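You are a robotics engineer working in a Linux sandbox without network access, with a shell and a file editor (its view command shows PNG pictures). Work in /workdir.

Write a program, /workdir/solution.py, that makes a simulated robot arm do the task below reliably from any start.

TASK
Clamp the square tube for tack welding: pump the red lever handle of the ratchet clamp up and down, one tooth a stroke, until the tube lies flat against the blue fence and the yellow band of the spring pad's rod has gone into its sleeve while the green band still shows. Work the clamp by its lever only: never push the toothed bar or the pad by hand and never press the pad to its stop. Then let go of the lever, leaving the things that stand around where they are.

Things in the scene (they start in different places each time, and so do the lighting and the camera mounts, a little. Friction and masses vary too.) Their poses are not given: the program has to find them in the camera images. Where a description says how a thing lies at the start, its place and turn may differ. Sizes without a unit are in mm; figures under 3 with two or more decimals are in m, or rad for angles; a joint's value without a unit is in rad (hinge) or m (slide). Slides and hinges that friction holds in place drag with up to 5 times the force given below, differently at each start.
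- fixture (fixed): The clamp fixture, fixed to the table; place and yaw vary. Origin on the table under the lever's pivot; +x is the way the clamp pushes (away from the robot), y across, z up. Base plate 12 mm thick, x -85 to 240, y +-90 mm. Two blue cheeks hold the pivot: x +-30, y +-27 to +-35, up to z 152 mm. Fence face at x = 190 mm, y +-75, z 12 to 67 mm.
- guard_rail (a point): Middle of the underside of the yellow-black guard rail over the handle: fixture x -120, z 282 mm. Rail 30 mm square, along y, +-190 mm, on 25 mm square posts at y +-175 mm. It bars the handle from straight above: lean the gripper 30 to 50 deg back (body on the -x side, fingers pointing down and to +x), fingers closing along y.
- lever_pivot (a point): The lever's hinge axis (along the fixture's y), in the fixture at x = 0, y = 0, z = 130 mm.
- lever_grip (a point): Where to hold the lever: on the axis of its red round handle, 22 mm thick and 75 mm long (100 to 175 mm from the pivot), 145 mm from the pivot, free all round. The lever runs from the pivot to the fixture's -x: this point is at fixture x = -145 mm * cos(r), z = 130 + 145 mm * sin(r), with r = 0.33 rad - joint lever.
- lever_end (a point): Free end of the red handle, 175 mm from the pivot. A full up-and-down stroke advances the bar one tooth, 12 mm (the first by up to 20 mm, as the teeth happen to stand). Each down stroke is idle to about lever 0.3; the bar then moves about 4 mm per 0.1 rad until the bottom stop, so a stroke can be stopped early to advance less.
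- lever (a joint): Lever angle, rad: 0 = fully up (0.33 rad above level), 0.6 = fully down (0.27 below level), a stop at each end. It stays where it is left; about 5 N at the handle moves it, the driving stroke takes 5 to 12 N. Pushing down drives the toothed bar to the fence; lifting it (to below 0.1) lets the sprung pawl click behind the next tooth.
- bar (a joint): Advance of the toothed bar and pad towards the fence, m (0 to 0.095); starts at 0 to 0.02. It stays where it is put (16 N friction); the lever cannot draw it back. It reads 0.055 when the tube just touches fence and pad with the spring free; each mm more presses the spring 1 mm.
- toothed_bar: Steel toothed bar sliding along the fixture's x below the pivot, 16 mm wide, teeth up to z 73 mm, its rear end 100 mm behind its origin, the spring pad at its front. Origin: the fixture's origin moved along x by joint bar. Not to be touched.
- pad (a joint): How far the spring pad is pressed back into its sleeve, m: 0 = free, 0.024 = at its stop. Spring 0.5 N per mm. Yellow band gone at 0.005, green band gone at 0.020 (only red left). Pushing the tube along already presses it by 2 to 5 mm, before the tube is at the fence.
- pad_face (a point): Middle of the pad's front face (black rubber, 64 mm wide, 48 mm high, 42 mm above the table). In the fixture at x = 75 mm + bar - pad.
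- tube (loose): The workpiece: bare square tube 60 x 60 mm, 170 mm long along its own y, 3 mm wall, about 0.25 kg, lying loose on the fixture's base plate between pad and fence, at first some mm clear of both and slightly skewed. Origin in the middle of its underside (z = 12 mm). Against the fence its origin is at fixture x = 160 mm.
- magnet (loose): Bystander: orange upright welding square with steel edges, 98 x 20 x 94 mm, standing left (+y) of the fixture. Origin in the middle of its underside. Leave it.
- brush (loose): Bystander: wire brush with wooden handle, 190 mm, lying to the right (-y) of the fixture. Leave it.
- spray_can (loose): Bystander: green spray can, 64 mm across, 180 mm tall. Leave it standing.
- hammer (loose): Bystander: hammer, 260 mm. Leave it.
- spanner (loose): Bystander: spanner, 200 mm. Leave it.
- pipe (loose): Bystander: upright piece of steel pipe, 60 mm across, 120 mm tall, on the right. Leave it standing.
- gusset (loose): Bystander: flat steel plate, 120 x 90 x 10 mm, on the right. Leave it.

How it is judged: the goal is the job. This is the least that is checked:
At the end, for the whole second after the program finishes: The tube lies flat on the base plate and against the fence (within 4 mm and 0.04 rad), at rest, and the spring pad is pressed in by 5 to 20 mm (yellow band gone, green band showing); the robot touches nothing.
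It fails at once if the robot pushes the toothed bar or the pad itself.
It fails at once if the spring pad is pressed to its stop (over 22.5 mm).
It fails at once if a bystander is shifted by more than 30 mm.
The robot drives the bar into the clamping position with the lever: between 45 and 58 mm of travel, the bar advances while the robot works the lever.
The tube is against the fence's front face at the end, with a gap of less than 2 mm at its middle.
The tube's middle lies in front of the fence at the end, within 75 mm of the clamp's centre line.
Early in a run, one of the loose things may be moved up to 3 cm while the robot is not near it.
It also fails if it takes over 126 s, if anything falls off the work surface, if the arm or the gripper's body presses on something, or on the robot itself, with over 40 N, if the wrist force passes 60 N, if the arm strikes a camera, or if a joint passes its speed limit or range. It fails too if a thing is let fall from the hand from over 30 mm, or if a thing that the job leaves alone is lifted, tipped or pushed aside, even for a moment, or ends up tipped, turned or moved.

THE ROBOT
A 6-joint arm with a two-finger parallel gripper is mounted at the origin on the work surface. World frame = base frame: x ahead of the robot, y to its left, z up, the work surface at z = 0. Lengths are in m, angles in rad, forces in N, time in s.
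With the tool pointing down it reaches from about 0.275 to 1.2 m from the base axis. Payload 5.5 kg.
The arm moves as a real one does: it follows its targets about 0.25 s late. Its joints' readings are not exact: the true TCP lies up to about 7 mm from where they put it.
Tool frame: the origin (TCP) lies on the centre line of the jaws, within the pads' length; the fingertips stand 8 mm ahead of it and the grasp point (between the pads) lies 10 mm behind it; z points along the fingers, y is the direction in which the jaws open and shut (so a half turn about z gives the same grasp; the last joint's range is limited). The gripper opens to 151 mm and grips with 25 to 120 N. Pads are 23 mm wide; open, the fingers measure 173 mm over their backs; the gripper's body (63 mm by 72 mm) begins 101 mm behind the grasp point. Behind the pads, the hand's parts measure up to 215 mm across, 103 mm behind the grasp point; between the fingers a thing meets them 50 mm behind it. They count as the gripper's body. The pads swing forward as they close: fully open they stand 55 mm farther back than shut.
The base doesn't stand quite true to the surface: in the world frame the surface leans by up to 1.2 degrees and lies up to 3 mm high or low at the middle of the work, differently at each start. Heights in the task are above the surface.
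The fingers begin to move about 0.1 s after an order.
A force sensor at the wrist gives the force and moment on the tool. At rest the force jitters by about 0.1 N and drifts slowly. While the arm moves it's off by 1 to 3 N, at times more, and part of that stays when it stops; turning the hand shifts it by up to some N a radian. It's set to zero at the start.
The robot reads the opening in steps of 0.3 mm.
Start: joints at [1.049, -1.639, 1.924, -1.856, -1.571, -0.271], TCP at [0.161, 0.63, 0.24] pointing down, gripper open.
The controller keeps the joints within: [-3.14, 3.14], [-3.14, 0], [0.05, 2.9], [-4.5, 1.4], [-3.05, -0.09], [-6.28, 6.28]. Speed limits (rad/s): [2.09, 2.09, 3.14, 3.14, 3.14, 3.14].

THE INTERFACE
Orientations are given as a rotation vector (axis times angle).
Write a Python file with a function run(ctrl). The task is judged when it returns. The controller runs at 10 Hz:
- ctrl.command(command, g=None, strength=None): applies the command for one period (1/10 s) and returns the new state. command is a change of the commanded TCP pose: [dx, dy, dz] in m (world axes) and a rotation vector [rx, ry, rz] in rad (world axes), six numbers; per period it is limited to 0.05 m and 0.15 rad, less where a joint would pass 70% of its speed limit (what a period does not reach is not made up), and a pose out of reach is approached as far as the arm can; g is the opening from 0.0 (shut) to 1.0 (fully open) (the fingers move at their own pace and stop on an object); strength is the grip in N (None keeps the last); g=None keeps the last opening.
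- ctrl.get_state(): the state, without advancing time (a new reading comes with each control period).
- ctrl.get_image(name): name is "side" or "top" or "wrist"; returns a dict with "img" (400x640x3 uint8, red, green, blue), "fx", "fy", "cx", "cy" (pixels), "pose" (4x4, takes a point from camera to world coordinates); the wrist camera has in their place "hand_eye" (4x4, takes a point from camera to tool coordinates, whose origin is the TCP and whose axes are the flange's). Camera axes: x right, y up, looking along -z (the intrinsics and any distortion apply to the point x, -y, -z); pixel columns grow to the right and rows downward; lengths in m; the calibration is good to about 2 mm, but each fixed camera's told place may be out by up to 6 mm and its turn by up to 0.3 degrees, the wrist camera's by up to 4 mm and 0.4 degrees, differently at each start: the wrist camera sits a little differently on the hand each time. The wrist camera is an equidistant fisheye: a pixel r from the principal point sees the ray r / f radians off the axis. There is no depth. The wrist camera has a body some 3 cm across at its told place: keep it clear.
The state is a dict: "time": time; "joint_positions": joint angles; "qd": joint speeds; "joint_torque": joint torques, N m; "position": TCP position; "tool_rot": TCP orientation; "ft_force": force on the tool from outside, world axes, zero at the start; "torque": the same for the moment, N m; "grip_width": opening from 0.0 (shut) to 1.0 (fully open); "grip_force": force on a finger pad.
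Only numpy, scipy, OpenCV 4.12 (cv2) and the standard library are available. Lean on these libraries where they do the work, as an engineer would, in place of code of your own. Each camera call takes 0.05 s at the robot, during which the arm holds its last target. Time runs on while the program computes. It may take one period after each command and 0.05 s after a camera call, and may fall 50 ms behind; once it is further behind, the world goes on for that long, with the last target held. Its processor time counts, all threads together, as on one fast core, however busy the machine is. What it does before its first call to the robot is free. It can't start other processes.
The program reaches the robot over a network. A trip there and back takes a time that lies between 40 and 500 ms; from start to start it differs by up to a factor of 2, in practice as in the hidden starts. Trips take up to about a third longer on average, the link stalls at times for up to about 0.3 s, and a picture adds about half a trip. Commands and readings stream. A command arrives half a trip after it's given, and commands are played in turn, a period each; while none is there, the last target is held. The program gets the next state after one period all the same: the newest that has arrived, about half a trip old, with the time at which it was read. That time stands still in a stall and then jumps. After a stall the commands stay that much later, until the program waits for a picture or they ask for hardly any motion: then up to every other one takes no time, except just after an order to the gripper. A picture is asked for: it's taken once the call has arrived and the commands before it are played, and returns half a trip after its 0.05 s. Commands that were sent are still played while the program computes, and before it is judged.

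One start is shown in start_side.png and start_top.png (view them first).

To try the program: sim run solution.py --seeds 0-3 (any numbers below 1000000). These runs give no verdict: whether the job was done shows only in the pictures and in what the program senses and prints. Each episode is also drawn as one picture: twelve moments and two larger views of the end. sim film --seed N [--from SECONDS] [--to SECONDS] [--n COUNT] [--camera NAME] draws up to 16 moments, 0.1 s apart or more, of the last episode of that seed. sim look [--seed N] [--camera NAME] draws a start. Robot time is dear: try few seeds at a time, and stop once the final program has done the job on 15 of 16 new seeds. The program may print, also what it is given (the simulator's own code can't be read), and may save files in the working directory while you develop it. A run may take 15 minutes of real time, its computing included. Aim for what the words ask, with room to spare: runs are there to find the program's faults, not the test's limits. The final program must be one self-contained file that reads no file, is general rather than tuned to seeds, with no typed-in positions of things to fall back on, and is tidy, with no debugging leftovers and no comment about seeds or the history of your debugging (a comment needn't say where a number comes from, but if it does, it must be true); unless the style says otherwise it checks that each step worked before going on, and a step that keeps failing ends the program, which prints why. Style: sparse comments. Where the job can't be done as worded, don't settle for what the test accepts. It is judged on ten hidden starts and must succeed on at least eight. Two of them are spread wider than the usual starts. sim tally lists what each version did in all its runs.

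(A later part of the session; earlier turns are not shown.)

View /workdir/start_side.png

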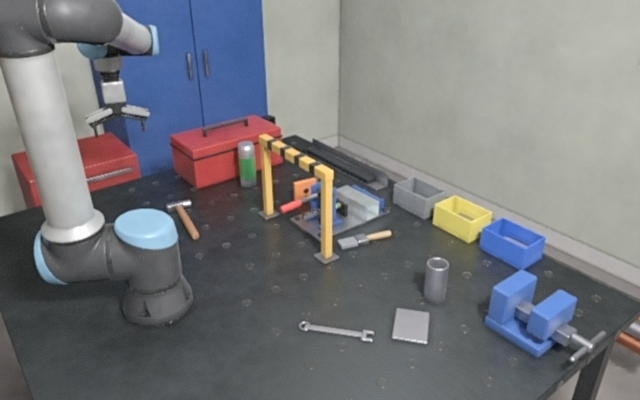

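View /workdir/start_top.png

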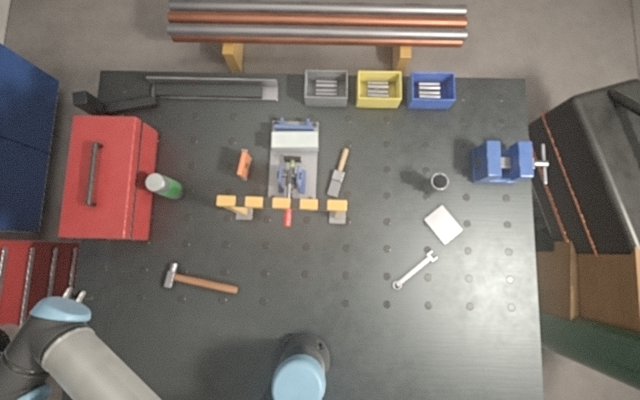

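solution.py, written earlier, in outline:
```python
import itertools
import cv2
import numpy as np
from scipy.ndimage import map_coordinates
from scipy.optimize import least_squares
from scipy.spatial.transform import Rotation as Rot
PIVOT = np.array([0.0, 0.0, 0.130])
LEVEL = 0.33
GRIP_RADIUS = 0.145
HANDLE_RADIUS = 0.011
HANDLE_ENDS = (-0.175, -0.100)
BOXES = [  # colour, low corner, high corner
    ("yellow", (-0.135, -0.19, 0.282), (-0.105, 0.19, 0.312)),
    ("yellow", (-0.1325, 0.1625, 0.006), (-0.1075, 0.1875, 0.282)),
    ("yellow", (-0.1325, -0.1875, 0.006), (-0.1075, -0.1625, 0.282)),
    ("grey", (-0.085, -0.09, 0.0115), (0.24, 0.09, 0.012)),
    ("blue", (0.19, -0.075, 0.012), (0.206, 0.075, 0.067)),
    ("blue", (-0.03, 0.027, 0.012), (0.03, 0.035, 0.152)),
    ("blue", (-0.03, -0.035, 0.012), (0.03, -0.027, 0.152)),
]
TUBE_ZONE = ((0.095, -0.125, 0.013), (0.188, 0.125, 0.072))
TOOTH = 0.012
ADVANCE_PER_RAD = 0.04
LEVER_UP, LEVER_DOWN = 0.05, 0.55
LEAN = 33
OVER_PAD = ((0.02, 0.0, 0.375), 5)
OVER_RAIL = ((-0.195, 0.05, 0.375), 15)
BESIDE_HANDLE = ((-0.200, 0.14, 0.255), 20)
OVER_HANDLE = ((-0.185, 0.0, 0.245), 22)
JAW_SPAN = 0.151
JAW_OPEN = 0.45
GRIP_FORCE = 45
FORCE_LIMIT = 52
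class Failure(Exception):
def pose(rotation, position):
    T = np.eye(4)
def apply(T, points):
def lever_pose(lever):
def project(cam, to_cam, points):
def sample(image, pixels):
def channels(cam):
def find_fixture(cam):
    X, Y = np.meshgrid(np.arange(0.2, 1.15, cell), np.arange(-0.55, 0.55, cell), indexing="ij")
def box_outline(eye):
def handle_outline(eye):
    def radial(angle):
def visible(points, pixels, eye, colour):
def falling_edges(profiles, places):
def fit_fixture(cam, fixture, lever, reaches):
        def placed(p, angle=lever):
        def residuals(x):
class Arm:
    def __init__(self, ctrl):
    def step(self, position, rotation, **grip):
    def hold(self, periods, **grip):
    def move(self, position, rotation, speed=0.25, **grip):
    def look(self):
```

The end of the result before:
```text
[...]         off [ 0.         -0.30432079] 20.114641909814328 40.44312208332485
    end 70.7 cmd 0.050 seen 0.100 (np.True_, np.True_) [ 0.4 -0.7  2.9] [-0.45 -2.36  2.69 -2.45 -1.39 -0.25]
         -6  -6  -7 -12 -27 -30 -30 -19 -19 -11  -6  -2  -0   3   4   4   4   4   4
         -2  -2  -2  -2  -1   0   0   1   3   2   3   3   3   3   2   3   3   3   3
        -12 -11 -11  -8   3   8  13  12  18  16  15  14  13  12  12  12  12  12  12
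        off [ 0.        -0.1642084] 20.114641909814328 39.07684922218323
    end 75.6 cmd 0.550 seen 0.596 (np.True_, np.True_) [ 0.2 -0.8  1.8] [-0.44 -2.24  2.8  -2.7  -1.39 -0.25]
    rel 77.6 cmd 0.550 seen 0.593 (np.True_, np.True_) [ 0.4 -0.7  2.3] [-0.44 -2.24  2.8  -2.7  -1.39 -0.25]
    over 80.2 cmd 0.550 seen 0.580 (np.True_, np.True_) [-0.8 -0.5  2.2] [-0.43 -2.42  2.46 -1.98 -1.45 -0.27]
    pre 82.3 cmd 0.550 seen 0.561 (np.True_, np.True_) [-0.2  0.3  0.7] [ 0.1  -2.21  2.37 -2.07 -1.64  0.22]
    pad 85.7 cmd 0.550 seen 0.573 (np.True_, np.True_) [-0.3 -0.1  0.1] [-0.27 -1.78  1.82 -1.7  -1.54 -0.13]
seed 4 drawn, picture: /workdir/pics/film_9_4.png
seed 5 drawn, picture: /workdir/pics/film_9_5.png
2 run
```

```bash
cd /workdir; cat > an.py <<'E'
from solution import *
import pickle,glob
np.set_printoptions(precision=2,suppress=True,linewidth=200)
F,R,f0,L=pickle.load(open('l_22000640.pkl','rb'))
Fi=np.linalg.inv(F);tz=R.apply([0,0,1])
for i,(l,p,s,off) in enumerate(L):
    if 36<i<330 and i%2==0 and not 120<i<190:
        g=apply(Fi,s['position']-.01*tz)-PIVOT;la=LEVEL-np.arctan2(g[2],-g[0])
        f=(s['ft_force']-f0)@(F@lever_pose(la))[:3,:3]
        dr=(R.inv()*Rot.from_rotvec(s['tool_rot'])).as_rotvec()
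        print('%.1f cmd %.3f act %.3f rad %.2f'%(s['time'],l,la,(.145-np.hypot(g[0],g[2]))*1e3),f,'ftool',R.inv().apply(s['ft_force']-f0),'e',R.inv().apply(s['position']-p)*1e3,'rot',dr*1e3,'%.1f'%s['grip_force'])
E
python3 an.py
```

```text
18.2 cmd 0.484 act 0.484 rad -0.08 [-5.9  -0.86  5.75] ftool [-3.03  0.86 -7.66] e [-0.08  0.09 -0.01] rot [-0.36 -0.1   0.02] 24.3
18.4 cmd 0.484 act 0.484 rad -0.06 [-5.84 -0.84  5.72] ftool [-2.98  0.84 -7.61] e [-0.06  0.1  -0.01] rot [-0.35 -0.1   0.06] 24.3
19.6 cmd 0.476 act 0.484 rad -0.09 [-5.84 -0.79  5.76] ftool [-2.97  0.79 -7.65] e [-0.58  0.09  1.07] rot [-0.31 -0.15  0.06] 24.3
19.8 cmd 0.452 act 0.484 rad -0.09 [-2.4  -0.91  1.36] ftool [-1.63  0.91 -2.23] e [-2.01  0.07  4.08] rot [-0.27 -0.17  0.05] 24.6
20.0 cmd 0.415 act 0.478 rad -0.24 [ 5.78 -1.3  -8.22] ftool [1.85 1.3  9.88] e [-4.26  0.05  8.07] rot [-0.14 -0.59  0.22] 25.4
20.2 cmd 0.367 act 0.459 rad -0.30 [ 7.75 -1.34 -9.57] ftool [ 2.86  1.34 11.98] e [-6.59  0.04 11.64] rot [-0.07 -0.88  0.31] 25.6
20.4 cmd 0.311 act 0.431 rad -0.47 [ 5.84 -1.79 -9.82] ftool [ 0.7   1.79 11.4 ] e [-9.26 -0.02 14.71] rot [ 0.02 -1.38  0.36] 25.7
20.6 cmd 0.252 act 0.388 rad -0.66 [  3.21  -2.3  -10.28] ftool [-2.3   2.3  10.52] e [-11.43  -0.04  16.02] rot [ 0.05 -2.05  0.45] 26.0
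20.8 cmd 0.194 act 0.337 rad -0.91 [ -0.53  -2.33 -11.02] ftool [-6.39  2.33  9.  ] e [-13.08  -0.13  16.03] rot [ 0.18 -3.    0.58] 26.3
21.0 cmd 0.142 act 0.284 rad -1.15 [ -4.81  -2.14 -10.95] ftool [-10.29   2.14   6.09] e [-14.08  -0.19  15.16] rot [ 0.27 -4.03  0.7 ] 26.8
21.2 cmd 0.099 act 0.233 rad -1.30 [-10.75  -2.79 -10.92] ftool [-15.21   2.79   1.83] e [-14.13  -0.19  13.55] rot [ 0.25 -4.93  0.87] 27.4
21.4 cmd 0.068 act 0.181 rad -1.41 [-15.84  -2.14 -11.2 ] ftool [-19.28   2.14  -2.11] e [-12.63  -0.23  10.74] rot [ 0.28 -5.79  0.92] 28.1
21.6 cmd 0.052 act 0.139 rad -1.44 [-21.4   -2.46 -11.23] ftool [-23.21   2.46  -6.76] e [-10.2   -0.26   7.71] rot [ 0.32 -6.38  1.01] 28.8
21.8 cmd 0.050 act 0.107 rad -1.44 [-24.    -2.15 -11.1 ] ftool [-24.69   2.15  -9.45] e [-7.1  -0.28  4.57] rot [ 0.33 -6.65  1.01] 29.4
22.0 cmd 0.050 act 0.089 rad -1.43 [-25.77  -2.12 -11.01] ftool [-25.66   2.12 -11.27] e [-5.13 -0.29  2.7 ] rot [ 0.34 -6.75  1.01] 29.7
22.2 cmd 0.050 act 0.081 rad -1.40 [-24.87  -1.44 -11.28] ftool [-25.15   1.44 -10.63] e [-4.25 -0.32  1.92] rot [ 0.39 -6.63  0.98] 29.7
22.4 cmd 0.050 act 0.079 rad -1.40 [-24.46  -1.   -11.3 ] ftool [-24.87   1.   -10.35] e [-4.07 -0.34  1.76] rot [ 0.46 -6.68  1.01] 29.7
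22.6 cmd 0.050 act 0.079 rad -1.41 [-25.05  -1.15 -11.28] ftool [-25.26   1.15 -10.81] e [-4.05 -0.33  1.72] rot [ 0.43 -6.69  0.95] 29.7
22.8 cmd 0.050 act 0.078 rad -1.41 [-24.97  -1.09 -11.21] ftool [-25.15   1.09 -10.8 ] e [-4.03 -0.33  1.71] rot [ 0.43 -6.67  0.98] 29.7
23.9 cmd 0.052 act 0.078 rad -1.41 [-24.86  -1.36 -11.16] ftool [-25.04   1.36 -10.75] e [-3.83 -0.31  1.54] rot [ 0.41 -6.68  0.98] 29.7
24.1 cmd 0.066 act 0.078 rad -1.39 [-25.14  -1.4  -11.12] ftool [-25.19   1.4  -10.99] e [-2.23 -0.3   0.14] rot [ 0.39 -6.65  1.02] 29.7
24.3 cmd 0.094 act 0.079 rad -1.36 [-33.21  -0.89  -6.22] ftool [-27.07   0.89 -20.22] e [ 0.67 -0.3  -2.49] rot [ 0.35 -6.35  0.88] 30.7
24.5 cmd 0.134 act 0.084 rad -1.23 [-48.41   0.68   2.38] ftool [-31.23  -0.68 -37.06] e [ 4.32 -0.27 -5.94] rot [ 0.16 -5.06  0.59] 32.8
24.8 cmd 0.184 act 0.106 rad -1.09 [-48.54   1.13   5.94] ftool [-29.54  -1.13 -38.96] e [ 7.06 -0.22 -8.99] rot [ 0.06 -4.14  0.42] 32.9
24.9 cmd 0.240 act 0.136 rad -0.74 [-35.62   0.85   6.74] ftool [-20.88  -0.85 -29.64] e [  9.42  -0.17 -11.91] rot [ 0.04 -2.59  0.22] 31.6
25.1 cmd 0.300 act 0.177 rad -0.32 [-22.86   1.9    7.5 ] ftool [-12.05  -1.9  -20.83] e [ 10.83  -0.13 -14.25] rot [ 0.08 -1.18  0.04] 30.2
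25.4 cmd 0.360 act 0.226 rad 0.09 [-13.33   1.87   7.39] ftool [ -5.71  -1.87 -14.13] e [ 11.23  -0.09 -15.81] rot [ 0.1   0.   -0.11] 29.2
25.6 cmd 0.416 act 0.281 rad 0.47 [-6.89  1.59  7.45] ftool [ -1.22  -1.59 -10.08] e [ 10.77  -0.05 -16.37] rot [ 0.11  0.92 -0.21] 28.4
25.8 cmd 0.466 act 0.336 rad 0.81 [-2.93  2.25  7.79] ftool [ 1.73 -2.25 -8.14] e [  9.76  -0.01 -15.97] rot [ 0.07  1.64 -0.35] 27.9
25.9 cmd 0.506 act 0.391 rad 1.08 [1.03 2.72 8.26] ftool [ 4.97 -2.72 -6.68] e [  8.32  -0.02 -14.44] rot [ 0.11  2.2  -0.43] 27.5
26.1 cmd 0.534 act 0.440 rad 1.33 [-0.41  4.03 12.  ] ftool [  5.03  -4.03 -10.9 ] e [  6.72   0.06 -11.81] rot [ 0.    2.66 -0.47] 27.9
26.4 cmd 0.548 act 0.482 rad 1.53 [ 0.57  3.25 10.91] ftool [ 5.01 -3.25 -9.71] e [ 5.06  0.11 -8.28] rot [-0.08  3.01 -0.51] 27.7
26.6 cmd 0.550 act 0.513 rad 1.64 [ 2.83  2.56 11.05] ftool [ 6.85 -2.56 -9.13] e [ 3.5   0.12 -4.41] rot [-0.1   3.26 -0.57] 27.6
26.8 cmd 0.550 act 0.531 rad 1.74 [ 3.47  2.72 11.16] ftool [ 7.32 -2.72 -9.11] e [ 2.62  0.15 -1.98] rot [-0.14  3.45 -0.57] 27.6
26.9 cmd 0.550 act 0.537 rad 1.76 [ 3.94  3.13 10.82] ftool [ 7.57 -3.13 -8.68] e [ 2.29  0.12 -1.07] rot [-0.09  3.52 -0.59] 27.5
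27.1 cmd 0.550 act 0.539 rad 1.75 [ 3.75  3.25 11.02] ftool [ 7.45 -3.25 -8.94] e [ 2.19  0.14 -0.84] rot [-0.13  3.52 -0.6 ] 27.5
27.3 cmd 0.550 act 0.539 rad 1.75 [ 4.03  2.89 10.91] ftool [ 7.67 -2.89 -8.74] e [ 2.18  0.15 -0.8 ] rot [-0.15  3.55 -0.57] 27.5
27.6 cmd 0.550 act 0.540 rad 1.75 [ 4.04  2.85 11.13] ftool [ 7.75 -2.85 -8.94] e [ 2.17  0.17 -0.79] rot [-0.19  3.55 -0.56] 27.5
28.7 cmd 0.548 act 0.539 rad 1.80 [ 3.86  2.25 11.02] ftool [ 7.55 -2.25 -8.91] e [ 2.13  0.17 -0.55] rot [-0.27  3.6  -0.57] 27.5
28.9 cmd 0.534 act 0.539 rad 1.78 [ 4.07  2.32 10.64] ftool [ 7.61 -2.32 -8.47] e [1.37 0.17 1.4 ] rot [-0.24  3.57 -0.56] 27.5
29.1 cmd 0.506 act 0.538 rad 1.69 [15.55  1.91 -4.24] ftool [12.99 -1.91  9.55] e [-0.16  0.2   4.91] rot [-0.17  3.26 -0.44] 25.4
29.3 cmd 0.466 act 0.527 rad 1.61 [16.39  0.44 -5.09] ftool [13.34 -0.44 10.79] e [-2.04  0.21  8.74] rot [-0.18  3.06 -0.35] 25.6
38.3 cmd 0.550 act 0.537 rad 2.15 [ 6.55  2.29 11.08] ftool [10.11 -2.29 -7.98] e [ 2.64  0.21 -0.91] rot [-0.32  4.28 -0.7 ] 28.8
38.5 cmd 0.547 act 0.537 rad 2.15 [ 6.58  2.27 11.2 ] ftool [10.17 -2.27 -8.08] e [ 2.53  0.23 -0.6 ] rot [-0.34  4.28 -0.69] 28.8
38.7 cmd 0.543 act 0.537 rad 2.12 [9.55 2.03 7.3 ] ftool [11.54 -2.03 -3.36] e [ 2.29  0.23 -0.03] rot [-0.31  4.23 -0.68] 28.2
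38.9 cmd 0.536 act 0.536 rad 2.09 [17.55  1.45 -3.27] ftool [15.17 -1.45  9.4 ] e [1.96 0.25 0.72] rot [-0.24  4.02 -0.55] 26.6
39.1 cmd 0.527 act 0.532 rad 2.05 [19.33  1.22 -4.95] ftool [16.19 -1.22 11.67] e [1.66 0.28 1.39] rot [-0.28  3.94 -0.49] 26.3
39.3 cmd 0.517 act 0.526 rad 1.99 [19.31  0.77 -5.37] ftool [15.94 -0.77 12.15] e [1.31 0.28 2.05] rot [-0.3   3.81 -0.47] 26.3
39.5 cmd 0.504 act 0.518 rad 1.98 [20.78  0.6  -6.88] ftool [16.63 -0.6  14.22] e [1.02 0.27 2.7 ] rot [-0.29  3.83 -0.45] 26.1
39.7 cmd 0.489 act 0.508 rad 1.88 [21.79  0.94 -7.56] ftool [17.16 -0.94 15.41] e [0.63 0.26 3.28] rot [-0.27  3.6  -0.39] 26.0
39.9 cmd 0.473 act 0.496 rad 1.83 [23.24  0.45 -9.11] ftool [17.68 -0.45 17.62] e [0.29 0.25 3.82] rot [-0.22  3.5  -0.39] 26.0
40.1 cmd 0.455 act 0.482 rad 1.73 [23.96  0.09 -9.91] ftool [17.77 -0.09 18.89] e [-0.12  0.26  4.34] rot [-0.24  3.29 -0.33] 26.1
40.3 cmd 0.435 act 0.467 rad 1.60 [23.9  -0.16 -9.49] ftool [17.61  0.16 18.74] e [-0.61  0.22  4.88] rot [-0.19  3.07 -0.33] 26.1
40.5 cmd 0.415 act 0.452 rad 1.43 [23.37 -0.52 -9.79] ftool [16.71  0.52 19.04] e [-1.21  0.22  5.5 ] rot [-0.21  2.79 -0.27] 26.1
40.7 cmd 0.393 act 0.439 rad 1.34 [ 22.76  -0.43 -10.  ] ftool [15.83  0.43 19.17] e [-1.98  0.2   6.55] rot [-0.17  2.62 -0.25] 26.2
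40.9 cmd 0.370 act 0.421 rad 1.14 [ 22.39  -0.73 -10.05] ftool [15.12  0.73 19.34] e [-2.55  0.18  6.87] rot [-0.19  2.26 -0.19] 26.2
41.1 cmd 0.347 act 0.401 rad 0.97 [ 20.58  -0.74 -10.39] ftool [12.99  0.74 19.05] e [-3.1   0.17  7.18] rot [-0.16  1.91 -0.12] 26.3
41.3 cmd 0.324 act 0.381 rad 0.78 [ 20.75  -0.7  -10.21] ftool [12.85  0.7  19.22] e [-3.71  0.15  7.5 ] rot [-0.15  1.54 -0.08] 26.3
41.5 cmd 0.300 act 0.361 rad 0.61 [ 19.87  -1.23 -10.33] ftool [11.63  1.23 19.14] e [-4.28  0.12  7.73] rot [-0.14  1.2  -0.01] 26.3
41.7 cmd 0.276 act 0.339 rad 0.40 [ 17.68  -1.27 -10.42] ftool [ 9.31  1.27 18.29] e [-4.76  0.09  7.69] rot [-0.09  0.68  0.07] 26.5
41.9 cmd 0.253 act 0.317 rad 0.20 [16.33 -1.62 -9.71] ftool [ 8.18  1.62 17.15] e [-5.24  0.04  7.67] rot [-0.02  0.21  0.12] 26.6
42.1 cmd 0.230 act 0.295 rad 0.01 [14.21 -1.61 -9.83] ftool [ 6.    1.61 16.21] e [-5.69  0.01  7.61] rot [ 0.06 -0.31  0.18] 26.8
42.3 cmd 0.207 act 0.273 rad -0.18 [12.7  -1.21 -9.85] ftool [ 4.41  1.21 15.45] e [-6.02 -0.01  7.38] rot [ 0.08 -0.89  0.29] 27.0
42.5 cmd 0.185 act 0.253 rad -0.34 [ 10.95  -1.65 -10.38] ftool [ 2.39  1.65 14.9 ] e [-6.5  -0.06  7.4 ] rot [ 0.15 -1.36  0.38] 27.2
42.7 cmd 0.165 act 0.231 rad -0.49 [  9.1   -1.95 -10.31] ftool [ 0.67  1.95 13.73] e [-6.66 -0.08  7.04] rot [ 0.17 -1.88  0.38] 27.4
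42.9 cmd 0.145 act 0.210 rad -0.62 [  5.63  -1.92 -10.49] ftool [-2.4   1.92 11.66] e [-6.75 -0.09  6.63] rot [ 0.13 -2.37  0.49] 27.7
43.1 cmd 0.127 act 0.192 rad -0.74 [  3.73  -1.91 -10.94] ftool [-4.34  1.91 10.71] e [-6.92 -0.09  6.4 ] rot [ 0.13 -2.89  0.58] 28.0
43.3 cmd 0.111 act 0.173 rad -0.86 [  0.19  -2.63 -11.31] ftool [-7.42  2.63  8.53] e [-6.87 -0.13  5.93] rot [ 0.16 -3.39  0.65] 28.3
43.5 cmd 0.096 act 0.156 rad -0.94 [ -2.2   -2.73 -11.11] ftool [-9.18  2.73  6.63] e [-6.8  -0.12  5.54] rot [ 0.13 -3.86  0.73] 28.6
43.7 cmd 0.083 act 0.141 rad -1.01 [ -5.21  -2.3  -11.06] ftool [-11.42   2.3    4.37] e [-6.63 -0.15  5.11] rot [ 0.15 -4.27  0.76] 29.0
43.9 cmd 0.073 act 0.127 rad -1.06 [ -6.48  -2.5  -11.7 ] ftool [-12.83   2.5    3.77] e [-6.41 -0.16  4.69] rot [ 0.16 -4.57  0.8 ] 29.2
44.1 cmd 0.064 act 0.115 rad -1.10 [ -8.09  -2.27 -12.06] ftool [-14.26   2.27   2.72] e [-6.16 -0.19  4.27] rot [ 0.22 -4.94  0.84] 29.4
44.3 cmd 0.057 act 0.104 rad -1.14 [-11.45  -2.41 -12.28] ftool [-16.79   2.41   0.31] e [-5.76 -0.2   3.76] rot [ 0.23 -5.23  0.88] 29.7
44.5 cmd 0.053 act 0.093 rad -1.15 [-12.89  -2.29 -11.79] ftool [-17.43   2.29  -1.26] e [-5.15 -0.22  3.13] rot [ 0.24 -5.37  0.87] 29.9
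44.7 cmd 0.050 act 0.086 rad -1.15 [-13.71  -1.87 -11.7 ] ftool [-17.91   1.87  -2.05] e [-4.58 -0.24  2.57] rot [ 0.29 -5.48  0.89] 30.1
44.9 cmd 0.050 act 0.080 rad -1.16 [-14.92  -1.69 -11.71] ftool [-18.72   1.69  -3.03] e [-4.02 -0.27  2.05] rot [ 0.35 -5.56  0.87] 30.2
45.1 cmd 0.050 act 0.076 rad -1.17 [-15.58  -1.54 -12.06] ftool [-19.42   1.54  -3.36] e [-3.64 -0.28  1.68] rot [ 0.38 -5.72  0.9 ] 30.2
45.3 cmd 0.050 act 0.075 rad -1.18 [-15.44  -1.63 -12.14] ftool [-19.38   1.63  -3.22] e [-3.51 -0.29  1.55] rot [ 0.4  -5.75  0.88] 30.2
45.5 cmd 0.050 act 0.075 rad -1.18 [-15.4   -1.79 -12.07] ftool [-19.3    1.79  -3.24] e [-3.5  -0.28  1.54] rot [ 0.4  -5.8   0.92] 30.2
45.7 cmd 0.050 act 0.075 rad -1.17 [-15.25  -1.7  -12.11] ftool [-19.22   1.7   -3.1 ] e [-3.48 -0.28  1.53] rot [ 0.41 -5.79  0.91] 30.2
45.9 cmd 0.050 act 0.075 rad -1.17 [-15.13  -1.77 -12.21] ftool [-19.21   1.77  -2.95] e [-3.47 -0.27  1.52] rot [ 0.38 -5.78  0.9 ] 30.2
47.1 cmd 0.050 act 0.075 rad -1.18 [-15.19  -1.84 -12.14] ftool [-19.2    1.84  -3.04] e [-3.44 -0.25  1.49] rot [ 0.36 -5.77  0.89] 30.2
47.3 cmd 0.053 act 0.075 rad -1.17 [-15.2   -1.92 -12.14] ftool [-19.21   1.92  -3.04] e [-3.21 -0.27  1.29] rot [ 0.38 -5.81  0.91] 30.2
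47.5 cmd 0.057 act 0.075 rad -1.17 [-16.81  -1.84 -11.5 ] ftool [-19.83   1.84  -4.67] e [-2.72 -0.27  0.87] rot [ 0.36 -5.72  0.9 ] 30.3
47.7 cmd 0.064 act 0.075 rad -1.12 [-22.73  -1.22  -8.02] ftool [-21.25   1.22 -11.38] e [-1.99 -0.27  0.29] rot [ 0.33 -5.38  0.81] 31.2
47.9 cmd 0.073 act 0.076 rad -1.05 [-34.98  -0.01  -1.21] ftool [-24.5    0.01 -25.  ] e [-1.06 -0.23 -0.46] rot [ 0.2  -4.7   0.65] 32.9
48.1 cmd 0.083 act 0.079 rad -1.00 [-38.6    0.53   1.22] ftool [-25.25  -0.53 -29.22] e [-0.25 -0.23 -1.13] rot [ 0.15 -4.15  0.51] 33.3
48.3 cmd 0.096 act 0.086 rad -0.96 [-38.63   0.28   1.95] ftool [-24.93  -0.28 -29.58] e [ 0.46 -0.21 -1.75] rot [ 0.11 -3.83  0.45] 33.4
48.5 cmd 0.111 act 0.094 rad -0.91 [-38.61   0.74   3.96] ftool [-23.7   -0.74 -30.74] e [ 1.13 -0.21 -2.35] rot [ 0.12 -3.43  0.36] 33.5
48.7 cmd 0.127 act 0.104 rad -0.84 [-39.58   1.16   5.47] ftool [-23.6   -1.16 -32.24] e [ 1.8  -0.2  -2.97] rot [ 0.1  -3.04  0.27] 33.6
48.9 cmd 0.145 act 0.116 rad -0.74 [-36.16   1.26   6.63] ftool [-20.74  -1.26 -30.35] e [ 2.47 -0.16 -3.58] rot [ 0.02 -2.49  0.21] 33.3
49.1 cmd 0.165 act 0.130 rad -0.57 [-30.57   1.66   6.68] ftool [-17.15  -1.66 -26.17] e [ 3.04 -0.13 -4.04] rot [ 0.02 -1.78  0.11] 32.7
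49.3 cmd 0.185 act 0.145 rad -0.41 [-25.72   1.38   7.13] ftool [-13.72  -1.38 -22.9 ] e [ 3.62 -0.11 -4.57] rot [ 0.03 -1.19  0.05] 32.1
49.5 cmd 0.207 act 0.162 rad -0.26 [-21.41   1.67   8.23] ftool [-10.18  -1.67 -20.55] e [ 4.12 -0.1  -5.07] rot [ 0.04 -0.63 -0.01] 31.7
49.7 cmd 0.230 act 0.179 rad -0.10 [-24.02   2.09  12.  ] ftool [ -9.97  -2.09 -24.93] e [ 4.66 -0.06 -5.68] rot [-0.03 -0.02 -0.09] 32.2
49.9 cmd 0.253 act 0.199 rad 0.07 [-21.11   2.42  12.32] ftool [ -8.04  -2.42 -23.08] e [ 4.97 -0.05 -6.03] rot [-0.05  0.56 -0.24] 31.8
50.1 cmd 0.276 act 0.218 rad 0.25 [-17.29   1.84  12.71] ftool [ -5.29  -1.84 -20.8 ] e [ 5.34 -0.02 -6.5 ] rot [-0.08  1.03 -0.28] 31.4
50.3 cmd 0.300 act 0.240 rad 0.44 [-13.73   2.46  12.24] ftool [ -3.23  -2.46 -18.11] e [ 5.5   0.01 -6.71] rot [-0.11  1.54 -0.35] 31.0
50.5 cmd 0.324 act 0.261 rad 0.60 [-9.94  2.2  12.04] ftool [ -0.71  -2.2  -15.59] e [ 5.68  0.03 -7.04] rot [-0.09  1.87 -0.38] 30.7
50.7 cmd 0.347 act 0.284 rad 0.76 [-7.5   2.22 12.01] ftool [  0.91  -2.22 -14.13] e [ 5.75  0.05 -7.22] rot [-0.13  2.27 -0.44] 30.4
50.9 cmd 0.370 act 0.307 rad 0.93 [-4.66  2.52 11.76] ftool [  2.78  -2.52 -12.34] e [ 5.67  0.07 -7.18] rot [-0.14  2.58 -0.48] 30.2
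51.1 cmd 0.393 act 0.330 rad 1.07 [-2.57  2.32 12.06] ftool [  4.41  -2.32 -11.51] e [ 5.61  0.12 -7.2 ] rot [-0.21  2.83 -0.5 ] 30.0
51.3 cmd 0.415 act 0.352 rad 1.21 [-1.6   3.16 11.9 ] ftool [  4.9   -3.16 -10.96] e [ 5.57  0.12 -7.25] rot [-0.22  3.06 -0.52] 29.8
51.5 cmd 0.435 act 0.375 rad 1.32 [-0.14  3.27 12.39] ftool [  6.16  -3.27 -10.76] e [ 5.33  0.09 -6.99] rot [-0.13  3.25 -0.59] 29.6
51.7 cmd 0.455 act 0.396 rad 1.43 [ 0.86  2.72 11.7 ] ftool [ 6.46 -2.72 -9.79] e [ 5.19  0.12 -6.87] rot [-0.16  3.39 -0.61] 29.5
51.9 cmd 0.473 act 0.417 rad 1.57 [ 2.07  2.79 12.25] ftool [ 7.58 -2.79 -9.84] e [ 4.98  0.17 -6.48] rot [-0.23  3.61 -0.59] 29.4
52.1 cmd 0.489 act 0.437 rad 1.66 [ 3.    2.55 12.11] ftool [ 8.15 -2.55 -9.45] e [ 4.74  0.16 -6.12] rot [-0.21  3.71 -0.59] 29.3
52.3 cmd 0.504 act 0.453 rad 1.76 [ 3.8   2.2  12.15] ftool [ 8.74 -2.2  -9.27] e [ 4.62  0.2  -5.9 ] rot [-0.27  3.83 -0.63] 29.3
52.5 cmd 0.517 act 0.471 rad 1.85 [ 4.34  2.45 11.34] ftool [ 8.72 -2.45 -8.45] e [ 4.35  0.21 -5.32] rot [-0.3   3.98 -0.65] 29.2
52.7 cmd 0.527 act 0.486 rad 1.92 [ 5.15  2.02 11.56] ftool [ 9.41 -2.02 -8.46] e [ 4.06  0.22 -4.7 ] rot [-0.31  4.02 -0.65] 29.2
52.9 cmd 0.536 act 0.500 rad 1.97 [ 5.56  1.83 11.26] ftool [ 9.56 -1.83 -8.14] e [ 3.81  0.23 -4.11] rot [-0.34  4.09 -0.67] 29.1
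53.1 cmd 0.543 act 0.511 rad 2.02 [ 5.61  1.88 11.39] ftool [ 9.55 -1.88 -8.36] e [ 3.57  0.24 -3.49] rot [-0.36  4.12 -0.65] 29.1
```

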